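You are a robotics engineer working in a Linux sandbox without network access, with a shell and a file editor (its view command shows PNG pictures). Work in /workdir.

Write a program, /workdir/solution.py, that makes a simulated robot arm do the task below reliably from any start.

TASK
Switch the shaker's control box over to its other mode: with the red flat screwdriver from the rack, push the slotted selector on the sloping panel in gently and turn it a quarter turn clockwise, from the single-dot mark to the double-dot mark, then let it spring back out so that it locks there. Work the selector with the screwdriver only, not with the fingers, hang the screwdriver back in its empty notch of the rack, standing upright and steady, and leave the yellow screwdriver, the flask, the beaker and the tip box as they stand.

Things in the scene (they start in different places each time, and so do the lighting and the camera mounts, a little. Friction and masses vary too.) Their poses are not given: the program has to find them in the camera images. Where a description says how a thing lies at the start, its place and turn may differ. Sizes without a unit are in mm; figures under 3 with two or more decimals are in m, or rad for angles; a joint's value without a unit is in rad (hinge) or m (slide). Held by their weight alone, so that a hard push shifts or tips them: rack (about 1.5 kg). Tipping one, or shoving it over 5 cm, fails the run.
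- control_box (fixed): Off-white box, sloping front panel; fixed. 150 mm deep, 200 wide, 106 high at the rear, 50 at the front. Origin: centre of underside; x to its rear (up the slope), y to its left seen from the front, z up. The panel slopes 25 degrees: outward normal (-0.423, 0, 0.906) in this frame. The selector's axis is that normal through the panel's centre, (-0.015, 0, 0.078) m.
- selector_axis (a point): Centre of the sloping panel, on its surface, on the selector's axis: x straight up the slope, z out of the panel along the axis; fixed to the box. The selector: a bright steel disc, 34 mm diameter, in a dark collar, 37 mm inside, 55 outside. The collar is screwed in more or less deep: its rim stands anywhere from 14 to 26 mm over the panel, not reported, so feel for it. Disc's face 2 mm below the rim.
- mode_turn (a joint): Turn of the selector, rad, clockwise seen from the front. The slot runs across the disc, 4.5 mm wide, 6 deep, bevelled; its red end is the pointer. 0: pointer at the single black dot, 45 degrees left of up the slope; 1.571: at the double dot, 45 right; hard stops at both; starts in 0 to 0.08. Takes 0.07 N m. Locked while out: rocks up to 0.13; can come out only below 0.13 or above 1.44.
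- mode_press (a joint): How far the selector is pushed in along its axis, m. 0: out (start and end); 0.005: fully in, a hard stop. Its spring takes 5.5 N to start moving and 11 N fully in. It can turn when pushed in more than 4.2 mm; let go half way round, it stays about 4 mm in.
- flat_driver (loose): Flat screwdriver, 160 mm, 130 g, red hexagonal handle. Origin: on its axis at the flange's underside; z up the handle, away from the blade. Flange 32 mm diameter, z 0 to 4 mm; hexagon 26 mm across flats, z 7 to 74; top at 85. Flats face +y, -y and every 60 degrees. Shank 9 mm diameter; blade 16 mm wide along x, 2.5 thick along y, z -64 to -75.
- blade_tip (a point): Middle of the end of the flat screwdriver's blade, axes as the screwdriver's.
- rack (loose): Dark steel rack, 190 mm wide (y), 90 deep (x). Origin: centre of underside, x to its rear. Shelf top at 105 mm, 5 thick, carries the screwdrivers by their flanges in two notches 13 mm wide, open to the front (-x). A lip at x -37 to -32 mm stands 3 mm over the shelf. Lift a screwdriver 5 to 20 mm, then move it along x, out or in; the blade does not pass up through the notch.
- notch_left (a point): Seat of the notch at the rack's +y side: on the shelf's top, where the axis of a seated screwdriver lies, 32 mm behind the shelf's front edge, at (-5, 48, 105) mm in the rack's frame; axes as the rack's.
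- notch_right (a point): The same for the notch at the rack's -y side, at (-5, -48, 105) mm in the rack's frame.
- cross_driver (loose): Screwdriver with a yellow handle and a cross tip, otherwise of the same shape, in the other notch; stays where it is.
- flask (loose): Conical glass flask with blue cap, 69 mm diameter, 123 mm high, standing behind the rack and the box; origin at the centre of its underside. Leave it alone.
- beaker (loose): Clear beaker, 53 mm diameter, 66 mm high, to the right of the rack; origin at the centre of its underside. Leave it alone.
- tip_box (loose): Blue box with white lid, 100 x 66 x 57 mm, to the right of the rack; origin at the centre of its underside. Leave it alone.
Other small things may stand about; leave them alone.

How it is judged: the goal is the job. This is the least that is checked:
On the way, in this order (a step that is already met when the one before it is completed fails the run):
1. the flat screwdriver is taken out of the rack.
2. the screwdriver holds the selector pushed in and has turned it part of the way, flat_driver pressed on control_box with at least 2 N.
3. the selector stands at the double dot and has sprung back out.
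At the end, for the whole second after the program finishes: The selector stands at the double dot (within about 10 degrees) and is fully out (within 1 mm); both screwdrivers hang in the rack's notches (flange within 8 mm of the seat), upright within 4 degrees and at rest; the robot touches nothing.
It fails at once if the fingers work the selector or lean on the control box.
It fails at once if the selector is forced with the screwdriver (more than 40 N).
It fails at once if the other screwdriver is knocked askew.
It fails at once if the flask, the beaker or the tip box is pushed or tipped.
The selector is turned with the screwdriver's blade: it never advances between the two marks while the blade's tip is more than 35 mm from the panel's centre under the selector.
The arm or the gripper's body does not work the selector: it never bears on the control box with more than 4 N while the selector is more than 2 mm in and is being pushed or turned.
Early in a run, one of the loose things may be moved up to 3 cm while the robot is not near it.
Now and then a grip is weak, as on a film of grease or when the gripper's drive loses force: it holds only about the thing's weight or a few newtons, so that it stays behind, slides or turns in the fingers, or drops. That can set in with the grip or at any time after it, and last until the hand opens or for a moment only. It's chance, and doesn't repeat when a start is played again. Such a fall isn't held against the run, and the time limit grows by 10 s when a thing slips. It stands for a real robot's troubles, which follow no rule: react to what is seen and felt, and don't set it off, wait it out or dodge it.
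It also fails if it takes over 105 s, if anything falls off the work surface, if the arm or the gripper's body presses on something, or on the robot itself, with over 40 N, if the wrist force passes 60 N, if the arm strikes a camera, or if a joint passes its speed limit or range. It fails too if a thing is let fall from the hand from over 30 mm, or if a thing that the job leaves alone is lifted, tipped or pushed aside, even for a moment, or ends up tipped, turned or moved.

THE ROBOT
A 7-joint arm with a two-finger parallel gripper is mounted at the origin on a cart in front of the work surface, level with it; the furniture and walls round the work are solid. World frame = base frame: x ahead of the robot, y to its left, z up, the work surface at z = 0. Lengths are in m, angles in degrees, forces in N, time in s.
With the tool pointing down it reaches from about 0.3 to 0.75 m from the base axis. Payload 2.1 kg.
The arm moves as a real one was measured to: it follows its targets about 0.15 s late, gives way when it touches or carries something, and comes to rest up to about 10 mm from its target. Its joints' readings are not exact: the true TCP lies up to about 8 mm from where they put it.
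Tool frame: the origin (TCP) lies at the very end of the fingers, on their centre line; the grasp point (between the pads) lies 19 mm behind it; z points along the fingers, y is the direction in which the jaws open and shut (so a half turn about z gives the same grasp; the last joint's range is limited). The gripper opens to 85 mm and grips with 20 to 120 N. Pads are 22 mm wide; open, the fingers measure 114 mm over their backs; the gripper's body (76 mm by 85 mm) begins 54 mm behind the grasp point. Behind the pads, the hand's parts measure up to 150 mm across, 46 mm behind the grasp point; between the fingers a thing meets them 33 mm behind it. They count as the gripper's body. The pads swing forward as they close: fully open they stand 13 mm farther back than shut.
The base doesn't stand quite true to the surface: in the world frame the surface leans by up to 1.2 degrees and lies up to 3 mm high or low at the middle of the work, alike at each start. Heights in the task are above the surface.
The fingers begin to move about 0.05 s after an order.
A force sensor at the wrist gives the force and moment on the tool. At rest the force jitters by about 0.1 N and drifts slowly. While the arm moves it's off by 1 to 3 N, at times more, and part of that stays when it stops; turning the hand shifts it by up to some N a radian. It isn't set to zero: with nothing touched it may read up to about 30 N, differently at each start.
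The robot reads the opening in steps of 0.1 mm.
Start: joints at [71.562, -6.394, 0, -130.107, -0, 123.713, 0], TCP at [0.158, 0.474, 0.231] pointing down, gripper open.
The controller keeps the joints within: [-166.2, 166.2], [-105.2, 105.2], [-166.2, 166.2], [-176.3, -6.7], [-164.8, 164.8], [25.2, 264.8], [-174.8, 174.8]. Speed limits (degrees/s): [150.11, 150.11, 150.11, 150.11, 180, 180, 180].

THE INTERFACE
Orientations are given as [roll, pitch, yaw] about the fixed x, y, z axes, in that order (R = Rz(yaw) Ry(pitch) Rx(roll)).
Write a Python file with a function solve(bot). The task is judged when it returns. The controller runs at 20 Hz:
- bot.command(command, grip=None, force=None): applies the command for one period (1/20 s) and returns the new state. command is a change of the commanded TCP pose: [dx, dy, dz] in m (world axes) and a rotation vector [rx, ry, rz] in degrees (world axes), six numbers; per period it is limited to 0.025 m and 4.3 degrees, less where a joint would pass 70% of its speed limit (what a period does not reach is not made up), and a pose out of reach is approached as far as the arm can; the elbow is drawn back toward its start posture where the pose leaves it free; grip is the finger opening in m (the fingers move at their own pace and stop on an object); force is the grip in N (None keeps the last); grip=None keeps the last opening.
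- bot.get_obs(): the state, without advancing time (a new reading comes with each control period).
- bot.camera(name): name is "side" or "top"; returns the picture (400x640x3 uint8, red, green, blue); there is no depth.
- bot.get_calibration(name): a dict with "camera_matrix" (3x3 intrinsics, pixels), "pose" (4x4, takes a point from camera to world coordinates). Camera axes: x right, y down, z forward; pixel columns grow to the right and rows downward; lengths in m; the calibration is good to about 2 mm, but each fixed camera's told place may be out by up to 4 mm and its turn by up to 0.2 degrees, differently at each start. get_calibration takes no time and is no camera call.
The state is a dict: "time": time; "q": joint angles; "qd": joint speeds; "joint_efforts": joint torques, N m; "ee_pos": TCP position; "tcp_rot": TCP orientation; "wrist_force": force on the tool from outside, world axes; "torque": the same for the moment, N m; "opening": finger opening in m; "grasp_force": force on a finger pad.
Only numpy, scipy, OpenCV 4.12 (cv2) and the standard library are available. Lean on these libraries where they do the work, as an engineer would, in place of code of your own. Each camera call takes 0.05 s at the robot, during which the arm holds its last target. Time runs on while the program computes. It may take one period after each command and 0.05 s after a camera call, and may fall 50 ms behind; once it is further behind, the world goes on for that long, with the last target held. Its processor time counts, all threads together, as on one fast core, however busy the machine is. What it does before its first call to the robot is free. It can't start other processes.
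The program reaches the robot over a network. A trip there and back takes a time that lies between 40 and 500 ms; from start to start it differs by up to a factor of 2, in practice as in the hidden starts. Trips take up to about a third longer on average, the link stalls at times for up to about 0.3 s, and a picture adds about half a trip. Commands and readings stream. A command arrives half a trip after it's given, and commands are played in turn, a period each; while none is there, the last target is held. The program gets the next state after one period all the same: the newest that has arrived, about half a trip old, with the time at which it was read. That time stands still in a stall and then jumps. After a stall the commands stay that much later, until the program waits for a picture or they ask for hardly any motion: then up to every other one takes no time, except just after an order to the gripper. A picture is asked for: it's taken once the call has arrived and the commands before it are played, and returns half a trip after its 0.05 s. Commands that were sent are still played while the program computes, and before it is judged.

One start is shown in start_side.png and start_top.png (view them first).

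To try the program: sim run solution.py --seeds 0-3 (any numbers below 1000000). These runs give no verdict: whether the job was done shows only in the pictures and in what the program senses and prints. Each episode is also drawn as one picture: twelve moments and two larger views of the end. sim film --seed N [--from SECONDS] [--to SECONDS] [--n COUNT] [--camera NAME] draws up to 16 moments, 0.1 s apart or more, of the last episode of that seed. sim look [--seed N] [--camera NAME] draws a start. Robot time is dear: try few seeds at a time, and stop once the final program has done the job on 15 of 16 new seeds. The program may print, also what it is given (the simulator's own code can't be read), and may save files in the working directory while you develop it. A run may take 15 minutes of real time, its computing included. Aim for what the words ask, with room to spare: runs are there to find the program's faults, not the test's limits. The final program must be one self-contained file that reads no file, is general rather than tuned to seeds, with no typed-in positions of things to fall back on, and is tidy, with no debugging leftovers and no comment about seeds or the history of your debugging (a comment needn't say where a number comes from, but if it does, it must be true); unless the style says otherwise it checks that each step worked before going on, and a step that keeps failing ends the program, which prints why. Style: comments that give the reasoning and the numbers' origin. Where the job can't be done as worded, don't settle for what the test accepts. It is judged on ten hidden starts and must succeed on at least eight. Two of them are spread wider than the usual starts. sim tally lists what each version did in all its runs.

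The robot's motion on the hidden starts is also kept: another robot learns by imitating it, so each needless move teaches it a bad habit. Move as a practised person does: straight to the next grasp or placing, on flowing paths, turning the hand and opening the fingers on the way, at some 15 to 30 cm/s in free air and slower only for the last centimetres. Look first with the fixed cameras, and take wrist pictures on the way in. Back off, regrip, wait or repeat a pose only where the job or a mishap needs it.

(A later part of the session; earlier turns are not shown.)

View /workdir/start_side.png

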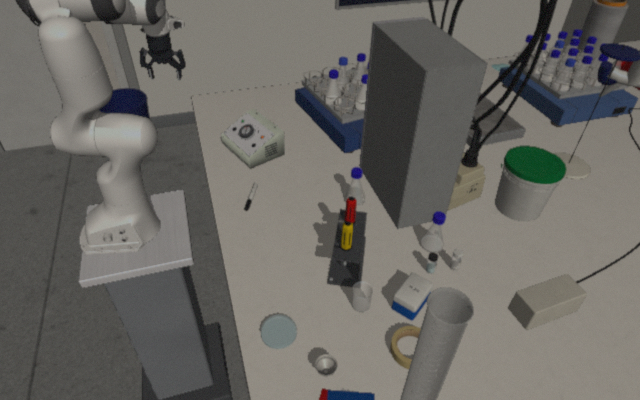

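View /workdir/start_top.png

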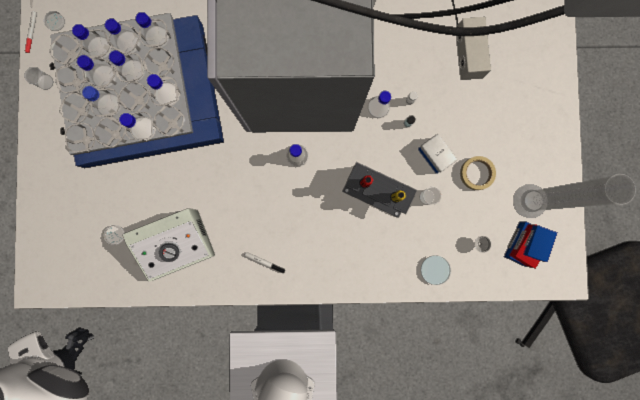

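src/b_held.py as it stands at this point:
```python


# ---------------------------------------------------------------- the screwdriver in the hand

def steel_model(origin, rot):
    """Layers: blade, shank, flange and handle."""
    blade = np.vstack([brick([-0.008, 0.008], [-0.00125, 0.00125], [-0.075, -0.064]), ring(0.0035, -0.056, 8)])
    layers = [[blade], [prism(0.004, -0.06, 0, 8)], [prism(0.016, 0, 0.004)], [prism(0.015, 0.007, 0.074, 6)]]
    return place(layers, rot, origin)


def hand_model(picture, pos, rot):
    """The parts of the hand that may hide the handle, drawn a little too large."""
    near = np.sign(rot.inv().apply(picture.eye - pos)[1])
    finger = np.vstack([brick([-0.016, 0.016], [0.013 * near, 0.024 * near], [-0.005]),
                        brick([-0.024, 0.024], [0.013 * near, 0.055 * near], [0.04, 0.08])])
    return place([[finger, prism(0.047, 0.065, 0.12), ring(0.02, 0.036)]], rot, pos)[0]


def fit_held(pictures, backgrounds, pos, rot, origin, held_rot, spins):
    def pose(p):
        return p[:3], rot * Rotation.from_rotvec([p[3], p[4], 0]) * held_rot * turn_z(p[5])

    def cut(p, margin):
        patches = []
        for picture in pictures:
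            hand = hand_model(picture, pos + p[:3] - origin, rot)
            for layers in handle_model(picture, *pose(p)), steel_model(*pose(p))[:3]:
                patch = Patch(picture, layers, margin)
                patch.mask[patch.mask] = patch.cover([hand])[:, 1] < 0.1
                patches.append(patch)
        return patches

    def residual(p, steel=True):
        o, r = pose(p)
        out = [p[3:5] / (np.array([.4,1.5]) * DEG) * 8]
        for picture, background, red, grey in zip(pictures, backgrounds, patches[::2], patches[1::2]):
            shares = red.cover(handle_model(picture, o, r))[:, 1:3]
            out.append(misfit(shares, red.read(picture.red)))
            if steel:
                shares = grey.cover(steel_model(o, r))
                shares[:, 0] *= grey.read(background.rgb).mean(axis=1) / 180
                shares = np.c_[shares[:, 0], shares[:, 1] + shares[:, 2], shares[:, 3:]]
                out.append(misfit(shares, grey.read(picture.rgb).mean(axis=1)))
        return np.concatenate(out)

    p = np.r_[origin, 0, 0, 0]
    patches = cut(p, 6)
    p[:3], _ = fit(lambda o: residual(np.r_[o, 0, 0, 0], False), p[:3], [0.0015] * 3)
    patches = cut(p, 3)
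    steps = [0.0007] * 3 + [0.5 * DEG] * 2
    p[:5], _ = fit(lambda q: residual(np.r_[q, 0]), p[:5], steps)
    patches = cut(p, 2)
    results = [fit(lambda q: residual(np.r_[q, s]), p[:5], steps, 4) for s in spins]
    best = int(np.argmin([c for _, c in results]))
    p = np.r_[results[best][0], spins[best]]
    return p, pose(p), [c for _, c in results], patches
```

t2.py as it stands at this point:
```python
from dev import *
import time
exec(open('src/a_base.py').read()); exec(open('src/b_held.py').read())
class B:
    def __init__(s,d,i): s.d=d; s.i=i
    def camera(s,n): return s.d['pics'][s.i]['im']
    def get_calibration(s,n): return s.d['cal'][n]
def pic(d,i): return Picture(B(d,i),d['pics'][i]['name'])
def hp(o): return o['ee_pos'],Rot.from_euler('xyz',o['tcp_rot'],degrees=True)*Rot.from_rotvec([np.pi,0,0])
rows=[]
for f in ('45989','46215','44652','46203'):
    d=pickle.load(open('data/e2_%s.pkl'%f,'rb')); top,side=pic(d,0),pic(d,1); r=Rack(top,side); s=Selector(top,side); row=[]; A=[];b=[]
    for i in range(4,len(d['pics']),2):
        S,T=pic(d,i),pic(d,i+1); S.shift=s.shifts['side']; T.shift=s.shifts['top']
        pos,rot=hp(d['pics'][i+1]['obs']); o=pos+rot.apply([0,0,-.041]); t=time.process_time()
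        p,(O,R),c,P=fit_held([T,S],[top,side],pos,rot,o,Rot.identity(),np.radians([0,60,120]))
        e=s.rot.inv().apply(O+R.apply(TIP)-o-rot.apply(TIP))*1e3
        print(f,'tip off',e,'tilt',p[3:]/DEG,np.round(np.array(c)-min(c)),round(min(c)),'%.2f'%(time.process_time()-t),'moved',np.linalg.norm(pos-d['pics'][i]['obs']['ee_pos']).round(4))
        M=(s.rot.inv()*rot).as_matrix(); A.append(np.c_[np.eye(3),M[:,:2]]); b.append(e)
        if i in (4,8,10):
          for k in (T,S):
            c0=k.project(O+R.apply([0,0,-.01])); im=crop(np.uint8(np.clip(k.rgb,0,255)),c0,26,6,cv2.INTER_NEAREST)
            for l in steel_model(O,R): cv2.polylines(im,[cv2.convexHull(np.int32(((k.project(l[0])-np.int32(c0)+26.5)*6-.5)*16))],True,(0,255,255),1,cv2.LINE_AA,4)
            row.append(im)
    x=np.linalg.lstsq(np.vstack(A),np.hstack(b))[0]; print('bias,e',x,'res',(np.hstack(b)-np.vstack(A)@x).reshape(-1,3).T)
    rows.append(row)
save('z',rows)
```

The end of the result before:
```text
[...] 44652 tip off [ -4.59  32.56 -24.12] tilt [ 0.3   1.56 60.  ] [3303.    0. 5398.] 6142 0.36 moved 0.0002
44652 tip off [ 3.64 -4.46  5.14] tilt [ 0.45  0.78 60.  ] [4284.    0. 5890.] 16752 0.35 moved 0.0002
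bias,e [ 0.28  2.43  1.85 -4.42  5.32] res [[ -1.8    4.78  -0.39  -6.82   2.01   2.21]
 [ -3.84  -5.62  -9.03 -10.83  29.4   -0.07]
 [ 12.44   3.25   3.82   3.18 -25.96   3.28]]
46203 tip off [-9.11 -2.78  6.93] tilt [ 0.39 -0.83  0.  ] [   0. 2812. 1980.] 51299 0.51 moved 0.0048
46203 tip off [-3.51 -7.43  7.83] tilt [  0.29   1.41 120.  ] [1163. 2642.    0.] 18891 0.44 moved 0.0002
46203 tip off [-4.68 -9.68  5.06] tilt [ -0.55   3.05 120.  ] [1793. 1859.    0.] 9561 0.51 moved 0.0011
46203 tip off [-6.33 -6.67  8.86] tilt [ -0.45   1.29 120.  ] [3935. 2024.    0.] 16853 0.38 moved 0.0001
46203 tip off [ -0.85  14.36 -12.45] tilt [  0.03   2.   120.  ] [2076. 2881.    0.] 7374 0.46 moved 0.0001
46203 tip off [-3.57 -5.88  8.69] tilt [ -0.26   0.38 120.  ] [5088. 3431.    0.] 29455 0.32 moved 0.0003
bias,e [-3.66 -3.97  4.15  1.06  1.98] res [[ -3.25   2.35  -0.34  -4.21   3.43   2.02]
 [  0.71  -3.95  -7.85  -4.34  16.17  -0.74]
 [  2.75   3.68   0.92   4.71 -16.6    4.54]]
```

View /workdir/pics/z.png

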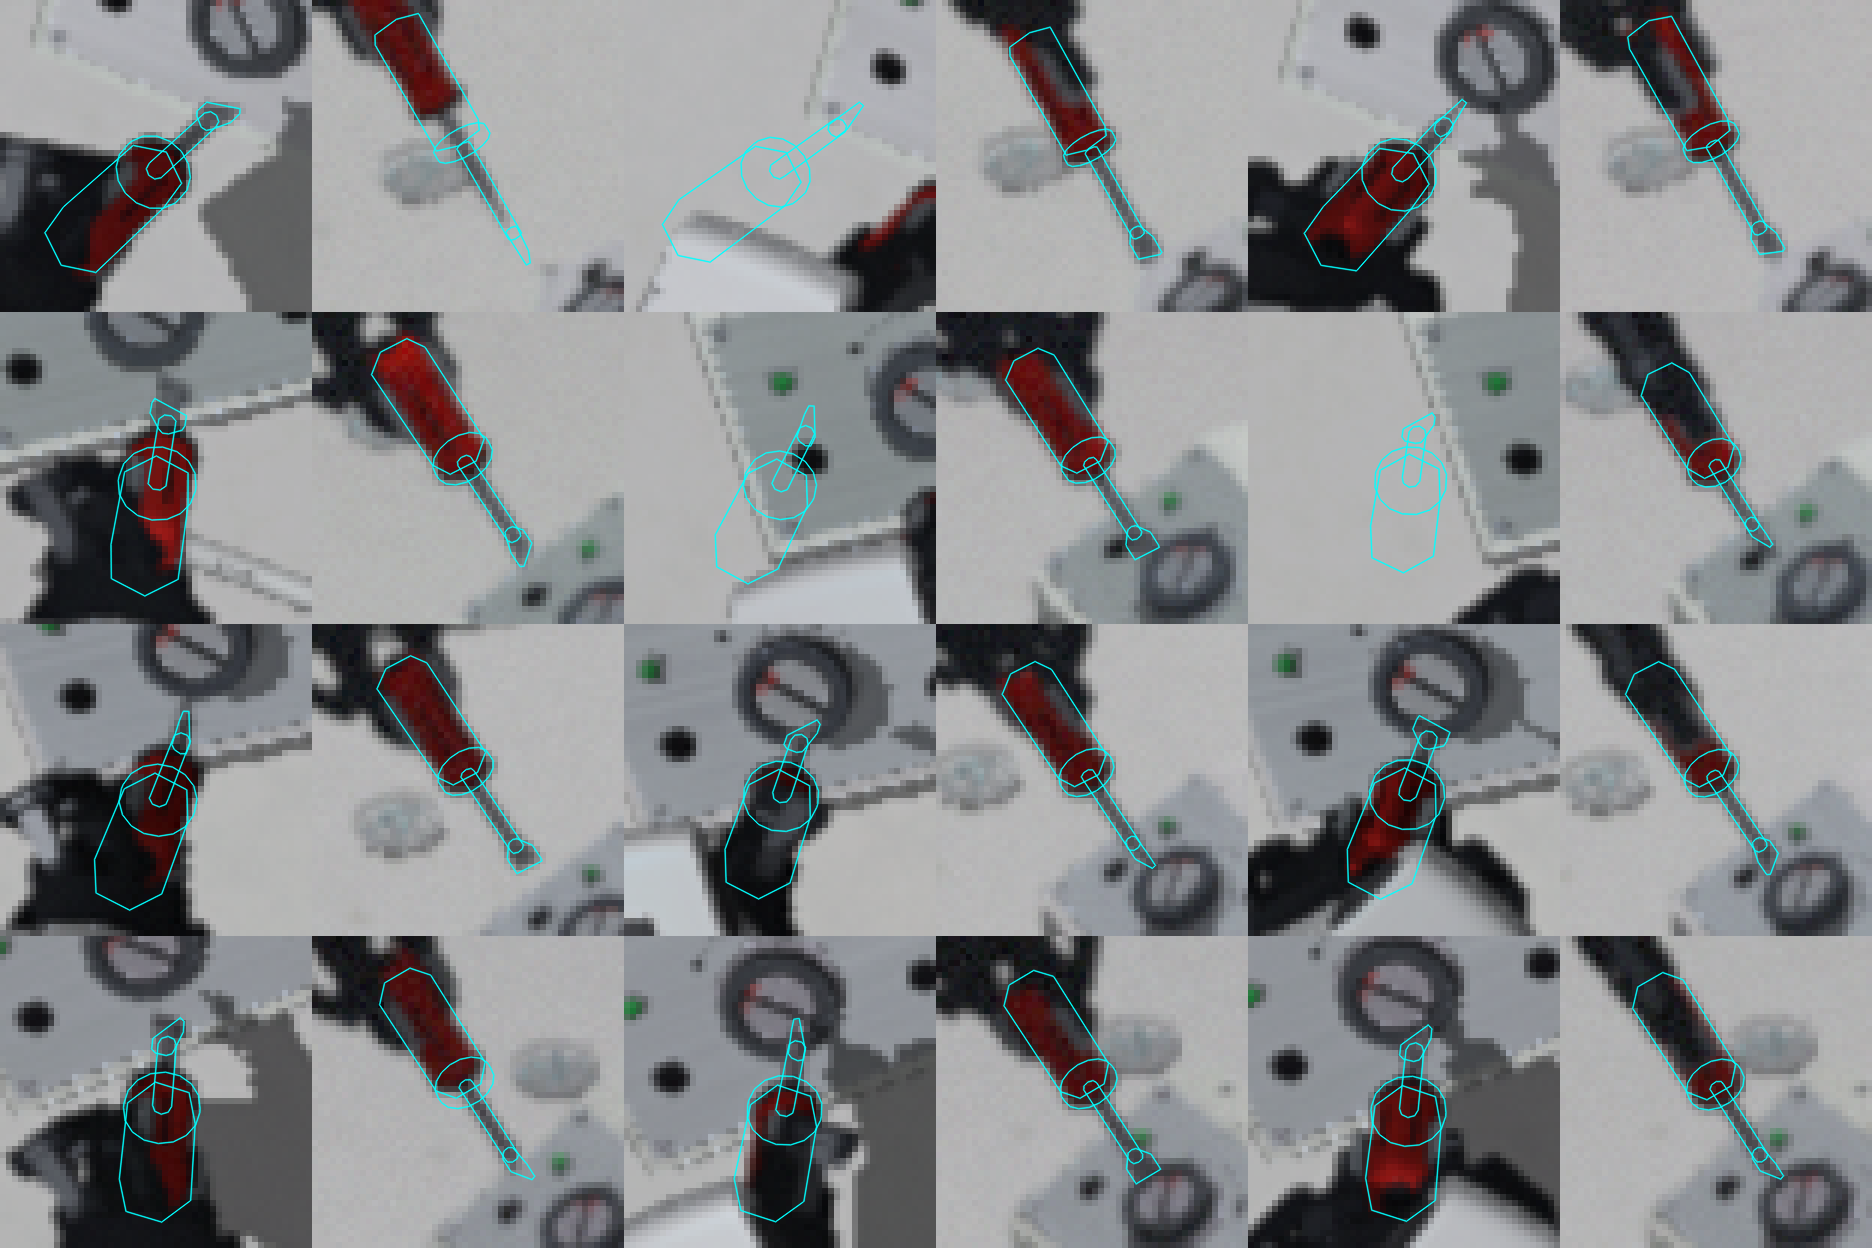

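```bash
cd /workdir; cat > src/b_held.py <<'E'


# ---------------------------------------------------------------- the screwdriver in the hand

def steel_model(origin, rot):
    """Layers: shank with blade, flange, handle. The taper was measured in pictures."""
    blade = np.vstack([brick([-0.008, 0.008], [-0.00125, 0.00125], [-0.075, -0.066]), ring(0.003, -0.056, 8)])
    layers = [[blade, prism(0.004, -0.06, 0, 8)], [prism(0.016, 0, 0.004)], [prism(0.015, 0.007, 0.074, 6)]]
    return place(layers, rot, origin)


def hand_model(picture, pos, rot):
    """The parts of the hand that may hide the handle, drawn a little too large."""
    near = np.sign(rot.inv().apply(picture.eye - pos)[1])
    finger = np.vstack([brick([-0.016, 0.016], [0.013 * near, 0.024 * near], [-0.005]),
                        brick([-0.024, 0.024], [0.013 * near, 0.055 * near], [0.04, 0.08])])
    return place([[finger, prism(0.047, 0.065, 0.12), ring(0.02, 0.036)]], rot, pos)


def handle_end(picture, origin, rot):
    """Pixel at which the driver's origin shows, judged by the red handle's lower end; None if unseen."""
    patch = Patch(picture, handle_model(picture, origin, rot), 16)
    red = (picture.red[patch.window] > 18) & patch.mask
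    count, labels, stats, _ = cv2.connectedComponentsWithStats(red.astype(np.uint8))
    if count < 2 or stats[1:, 4].max() < 25:
        return None
    seen = np.argwhere(labels == 1 + np.argmax(stats[1:, 4]))[:, ::-1]
    drawn = np.argwhere(patch.mask)[patch.cover(handle_model(picture, origin, rot))[:, 0] < 0.5][:, ::-1]
    down = picture.project(origin + rot.apply(TIP)) - picture.project(origin)
    down /= np.linalg.norm(down)
    ends = [pixels[pixels @ down > (pixels @ down).max() - 4].mean(axis=0) for pixels in (seen, drawn)]
    return picture.project(origin) + ends[0] - ends[1]


def find_held(pictures, origin, rot):
    """Rough origin of the held screwdriver, good to 3 mm or so; None if the hand is empty."""
    pixels = [handle_end(picture, origin, rot) for picture in pictures]
    if all(uv is None for uv in pixels):
        return None

    def residual(point):
        errors = [picture.project(point) - uv for picture, uv in zip(pictures, pixels) if uv is not None]
        return np.r_[np.ravel(errors), (point - origin) / 0.02]

    return least_squares(residual, origin).x


def fit_held(pictures, backgrounds, hand, origin, rot, spins=(0.0,)):
    """Pose of the held screwdriver, near the given one, with whichever extra spin fits best.

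    The grey steel is drawn over pictures of the scene without it; the red needs no background.
    """
    def pose(p):
        return p[:3], rot * Rotation.from_rotvec([p[3], p[4], 0]) * turn_z(p[5])

    def cut(p, margin):
        patches = []
        for picture in pictures:
            for layers in handle_model(picture, *pose(p)), steel_model(*pose(p))[:2]:
                patch = Patch(picture, layers, margin)
                patch.mask[patch.mask] = patch.cover(hand_model(picture, *hand))[:, 1] < 0.1
                patches.append(patch)
        return patches

    def residual(p):
        steel = steel_model(*pose(p))
        parts = [(p[:3] - origin) / 0.0001, p[3:5] / (0.04 * DEG)]  # stays put where nothing shows
        for picture, background, red, grey in zip(pictures, backgrounds, patches[::2], patches[1::2]):
            shares = red.cover(handle_model(picture, *pose(p)))[:, 1:3]
            parts.append(misfit(shares, red.read(picture.red)))
            shares = grey.cover(steel)
            shares[:, 0] *= grey.read(background.rgb).mean(axis=1) / 180
            parts.append(misfit(shares, grey.read(picture.rgb).mean(axis=1)))
        return np.concatenate(parts)

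    steps = [0.0007] * 3 + [0.5 * DEG] * 2
    p = np.r_[origin, 0, 0, spins[0]]
    patches = cut(p, 4)
    p[:5], _ = fit(lambda q: residual(np.r_[q, p[5]]), p[:5], steps)
    patches = cut(p, 2)
    results = [fit(lambda q: residual(np.r_[q, spin]), p[:5], steps, 3) for spin in spins]
    best = int(np.argmin([cost for _, cost in results]))
    global DBG; DBG=[c for _,c in results],best
    return pose(np.r_[results[best][0], spins[best]])
E
python3 - <<'E'
s=open('t2.py').read()
s=s.replace("""        p,(O,R),c,P=fit_held([T,S],[top,side],pos,rot,o,Rot.identity(),np.radians([0,60,120]))
""","""        o1=find_held([T,S],o,rot)
        O,R=fit_held([T,S],[top,side],(pos+o1-o,rot),o1,rot,np.radians([0,60,120])); c,best=DBG
        ax=(rot.inv()*R).apply(Z); p=np.r_[0,0,0,-ax[1],ax[0],best*60*DEG]; print((O-o1)*1e3,end=' ')
""").replace("A.append(np.c_[np.eye(3),M[:,:2]]); b.append(e)","A+=[np.c_[np.eye(3),M[:,:2]]]*(i>4); b+=[e]*(i>4)").replace("(4,8,10)","(6,8,10)")
open('t2.py','w').write(s)
E
OMP_NUM_THREADS=1 python3 t2.py
```

View /workdir/pics/z.png

```text
[  1.46   4.11 -17.22] 45989 tip off [ -3.5  -12.16   2.57] tilt [-0.15  3.54  0.  ] [   0. 4203. 5861.] 82935 0.53 moved 0.0048
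[-0.47 -0.34  2.5 ] 45989 tip off [  0.74 -13.31   7.36] tilt [1.07 3.56 0.  ] [   0. 7138. 9848.] 16331 0.33 moved 0.0013
[-1.71 -0.81  2.6 ] 45989 tip off [-8.7  -9.72  6.91] tilt [0.77 2.7  0.  ] [   0. 9849. 6041.] 13202 0.37 moved 0.0008
[-1.04  1.48  1.71] 45989 tip off [-12.46  -1.32   4.95] tilt [-1.02  2.84  0.  ] [    0.  8103. 10488.] 27364 0.36 moved 0.0008
[-0.94  0.45  1.57] 45989 tip off [-10.1   -9.6    6.61] tilt [0.73 2.98 0.  ] [    0. 12877.  9638.] 13939 0.50 moved 0.0003
[-1.91  0.47  0.66] 45989 tip off [ 4.73 -8.9   6.39] tilt [1.4  2.24 0.  ] [   0. 3875. 1663.] 21217 0.36 moved 0.0
bias,e [-2.71 -3.72  6.44 -9.41  0.17] res [[ 1.18  0.78 -0.7  -0.54 -0.72]
 [-0.45  0.55 -0.19  0.58 -0.49]
 [ 0.92  0.49 -1.54  0.15 -0.01]]
[-3.59  0.   -4.48] 46215 tip off [-8.77 -2.81  7.45] tilt [ 0.27 -0.84  0.  ] [  0. 214. 848.] 54344 0.41 moved 0.0037
[-0.63  0.27  1.29] 46215 tip off [-0.76 -7.88  7.24] tilt [  0.01   1.15 120.  ] [1443. 1732.    0.] 12488 0.24 moved 0.0001
[-1.63 -0.02  0.93] 46215 tip off [-11.79  -2.81   1.73] tilt [ -0.14   3.84 120.  ] [ 636. 1873.    0.] 11340 0.26 moved 0.0
[-2.01 -0.85  2.82] 46215 tip off [-15.21   1.4   10.48] tilt [ -1.28   2.41 120.  ] [3510. 2057.    0.] 15253 0.21 moved 0.0005
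[-1.72 -5.61  5.47] 46215 tip off [-11.69  -6.94   6.89] tilt [ -0.21   3.01 120.  ] [4625. 6283.    0.] 11062 0.31 moved 0.0001
[-1.57 -0.15  2.75] 46215 tip off [ 5.15 -1.9   7.32] tilt [ -0.29   1.34 120.  ] [3763. 3532.    0.] 11749 0.29 moved 0.0002
bias,e [ -5.05   1.92   6.73 -10.    -1.33] res [[ 0.42 -0.66 -0.16 -0.42  0.82]
 [-0.48  3.33 -1.85 -0.91 -0.08]
 [ 0.51 -5.03  3.81  0.13  0.58]]
[-3.83  0.61 -3.15] 44652 tip off [-5.53 -6.13  9.56] tilt [ 0.24 -0.   60.  ] [2951.    0. 5709.] 40748 0.43 moved 0.0038
[-1.22 -0.59  1.67] 44652 tip off [ 1.13 -8.23  4.33] tilt [-0.06  1.85 60.  ] [3881.    0. 3199.] 11952 0.28 moved 0.0
[-0.84 -1.14  1.05] 44652 tip off [-6.89 -6.9   0.94] tilt [-1.85  4.27 60.  ] [2168.    0. 3550.] 11090 0.32 moved 0.0003
[-1.54 -2.47  2.65] 44652 tip off [-9.41 -1.57  4.89] tilt [-1.01  1.38 60.  ] [2138.    0. 2499.] 13089 0.29 moved 0.0005
[-1.24 -0.67  2.02] 44652 tip off [-7.01 -7.34  5.31] tilt [ 0.2   1.94 60.  ] [6438.    0. 7534.] 9824 0.35 moved 0.0002
[-0.96 -0.84  3.18] 44652 tip off [ 3.6  -4.54  5.25] tilt [ 0.61  0.79 60.  ] [3983.    0. 5853.] 16023 0.33 moved 0.0002
bias,e [-2.58 -1.88  4.14 -6.8  -1.12] res [[ 0.87 -0.29  0.02 -0.33 -0.26]
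 [-0.06  0.59 -0.41  0.09 -0.2 ]
 [ 0.14 -3.19  0.8   1.17  1.08]]
[-1.51  0.75 -7.43] 46203 tip off [-9.24 -2.71  6.98] tilt [ 0.45 -0.99  0.  ] [   0. 3062. 1818.] 52011 0.36 moved 0.0048
[-0.69  0.36  2.51] 46203 tip off [-3.33 -7.17  7.93] tilt [ -0.11   1.21 120.  ] [1172. 2568.    0.] 19003 0.29 moved 0.0002
[ 0.57 -1.69  1.65] 46203 tip off [-4.51 -9.33  5.83] tilt [ -0.09   2.2  120.  ] [2097. 1898.    0.] 10211 0.35 moved 0.0011
[-1.36 -0.29  1.26] 46203 tip off [-6.27 -6.65  8.65] tilt [ -0.51   1.21 120.  ] [3726. 1840.    0.] 13096 0.24 moved 0.0001
[-1.16 -1.31  2.76] 46203 tip off [-5.12 -7.05  8.27] tilt [  0.81   1.29 120.  ] [6902. 7222.    0.] 8967 0.24 moved 0.0001
[-0.65 -1.62  3.78] 46203 tip off [-3.11 -6.11  8.74] tilt [ -0.24   0.82 120.  ] [5244. 3656.    0.] 28134 0.27 moved 0.0003
bias,e [-4.68 -6.28  7.89 -1.37 -1.05] res [[-0.03  0.37  0.   -0.2  -0.15]
 [ 0.15 -1.34  0.29  0.94 -0.04]
 [ 0.05 -2.05  0.77  0.38  0.86]]
```

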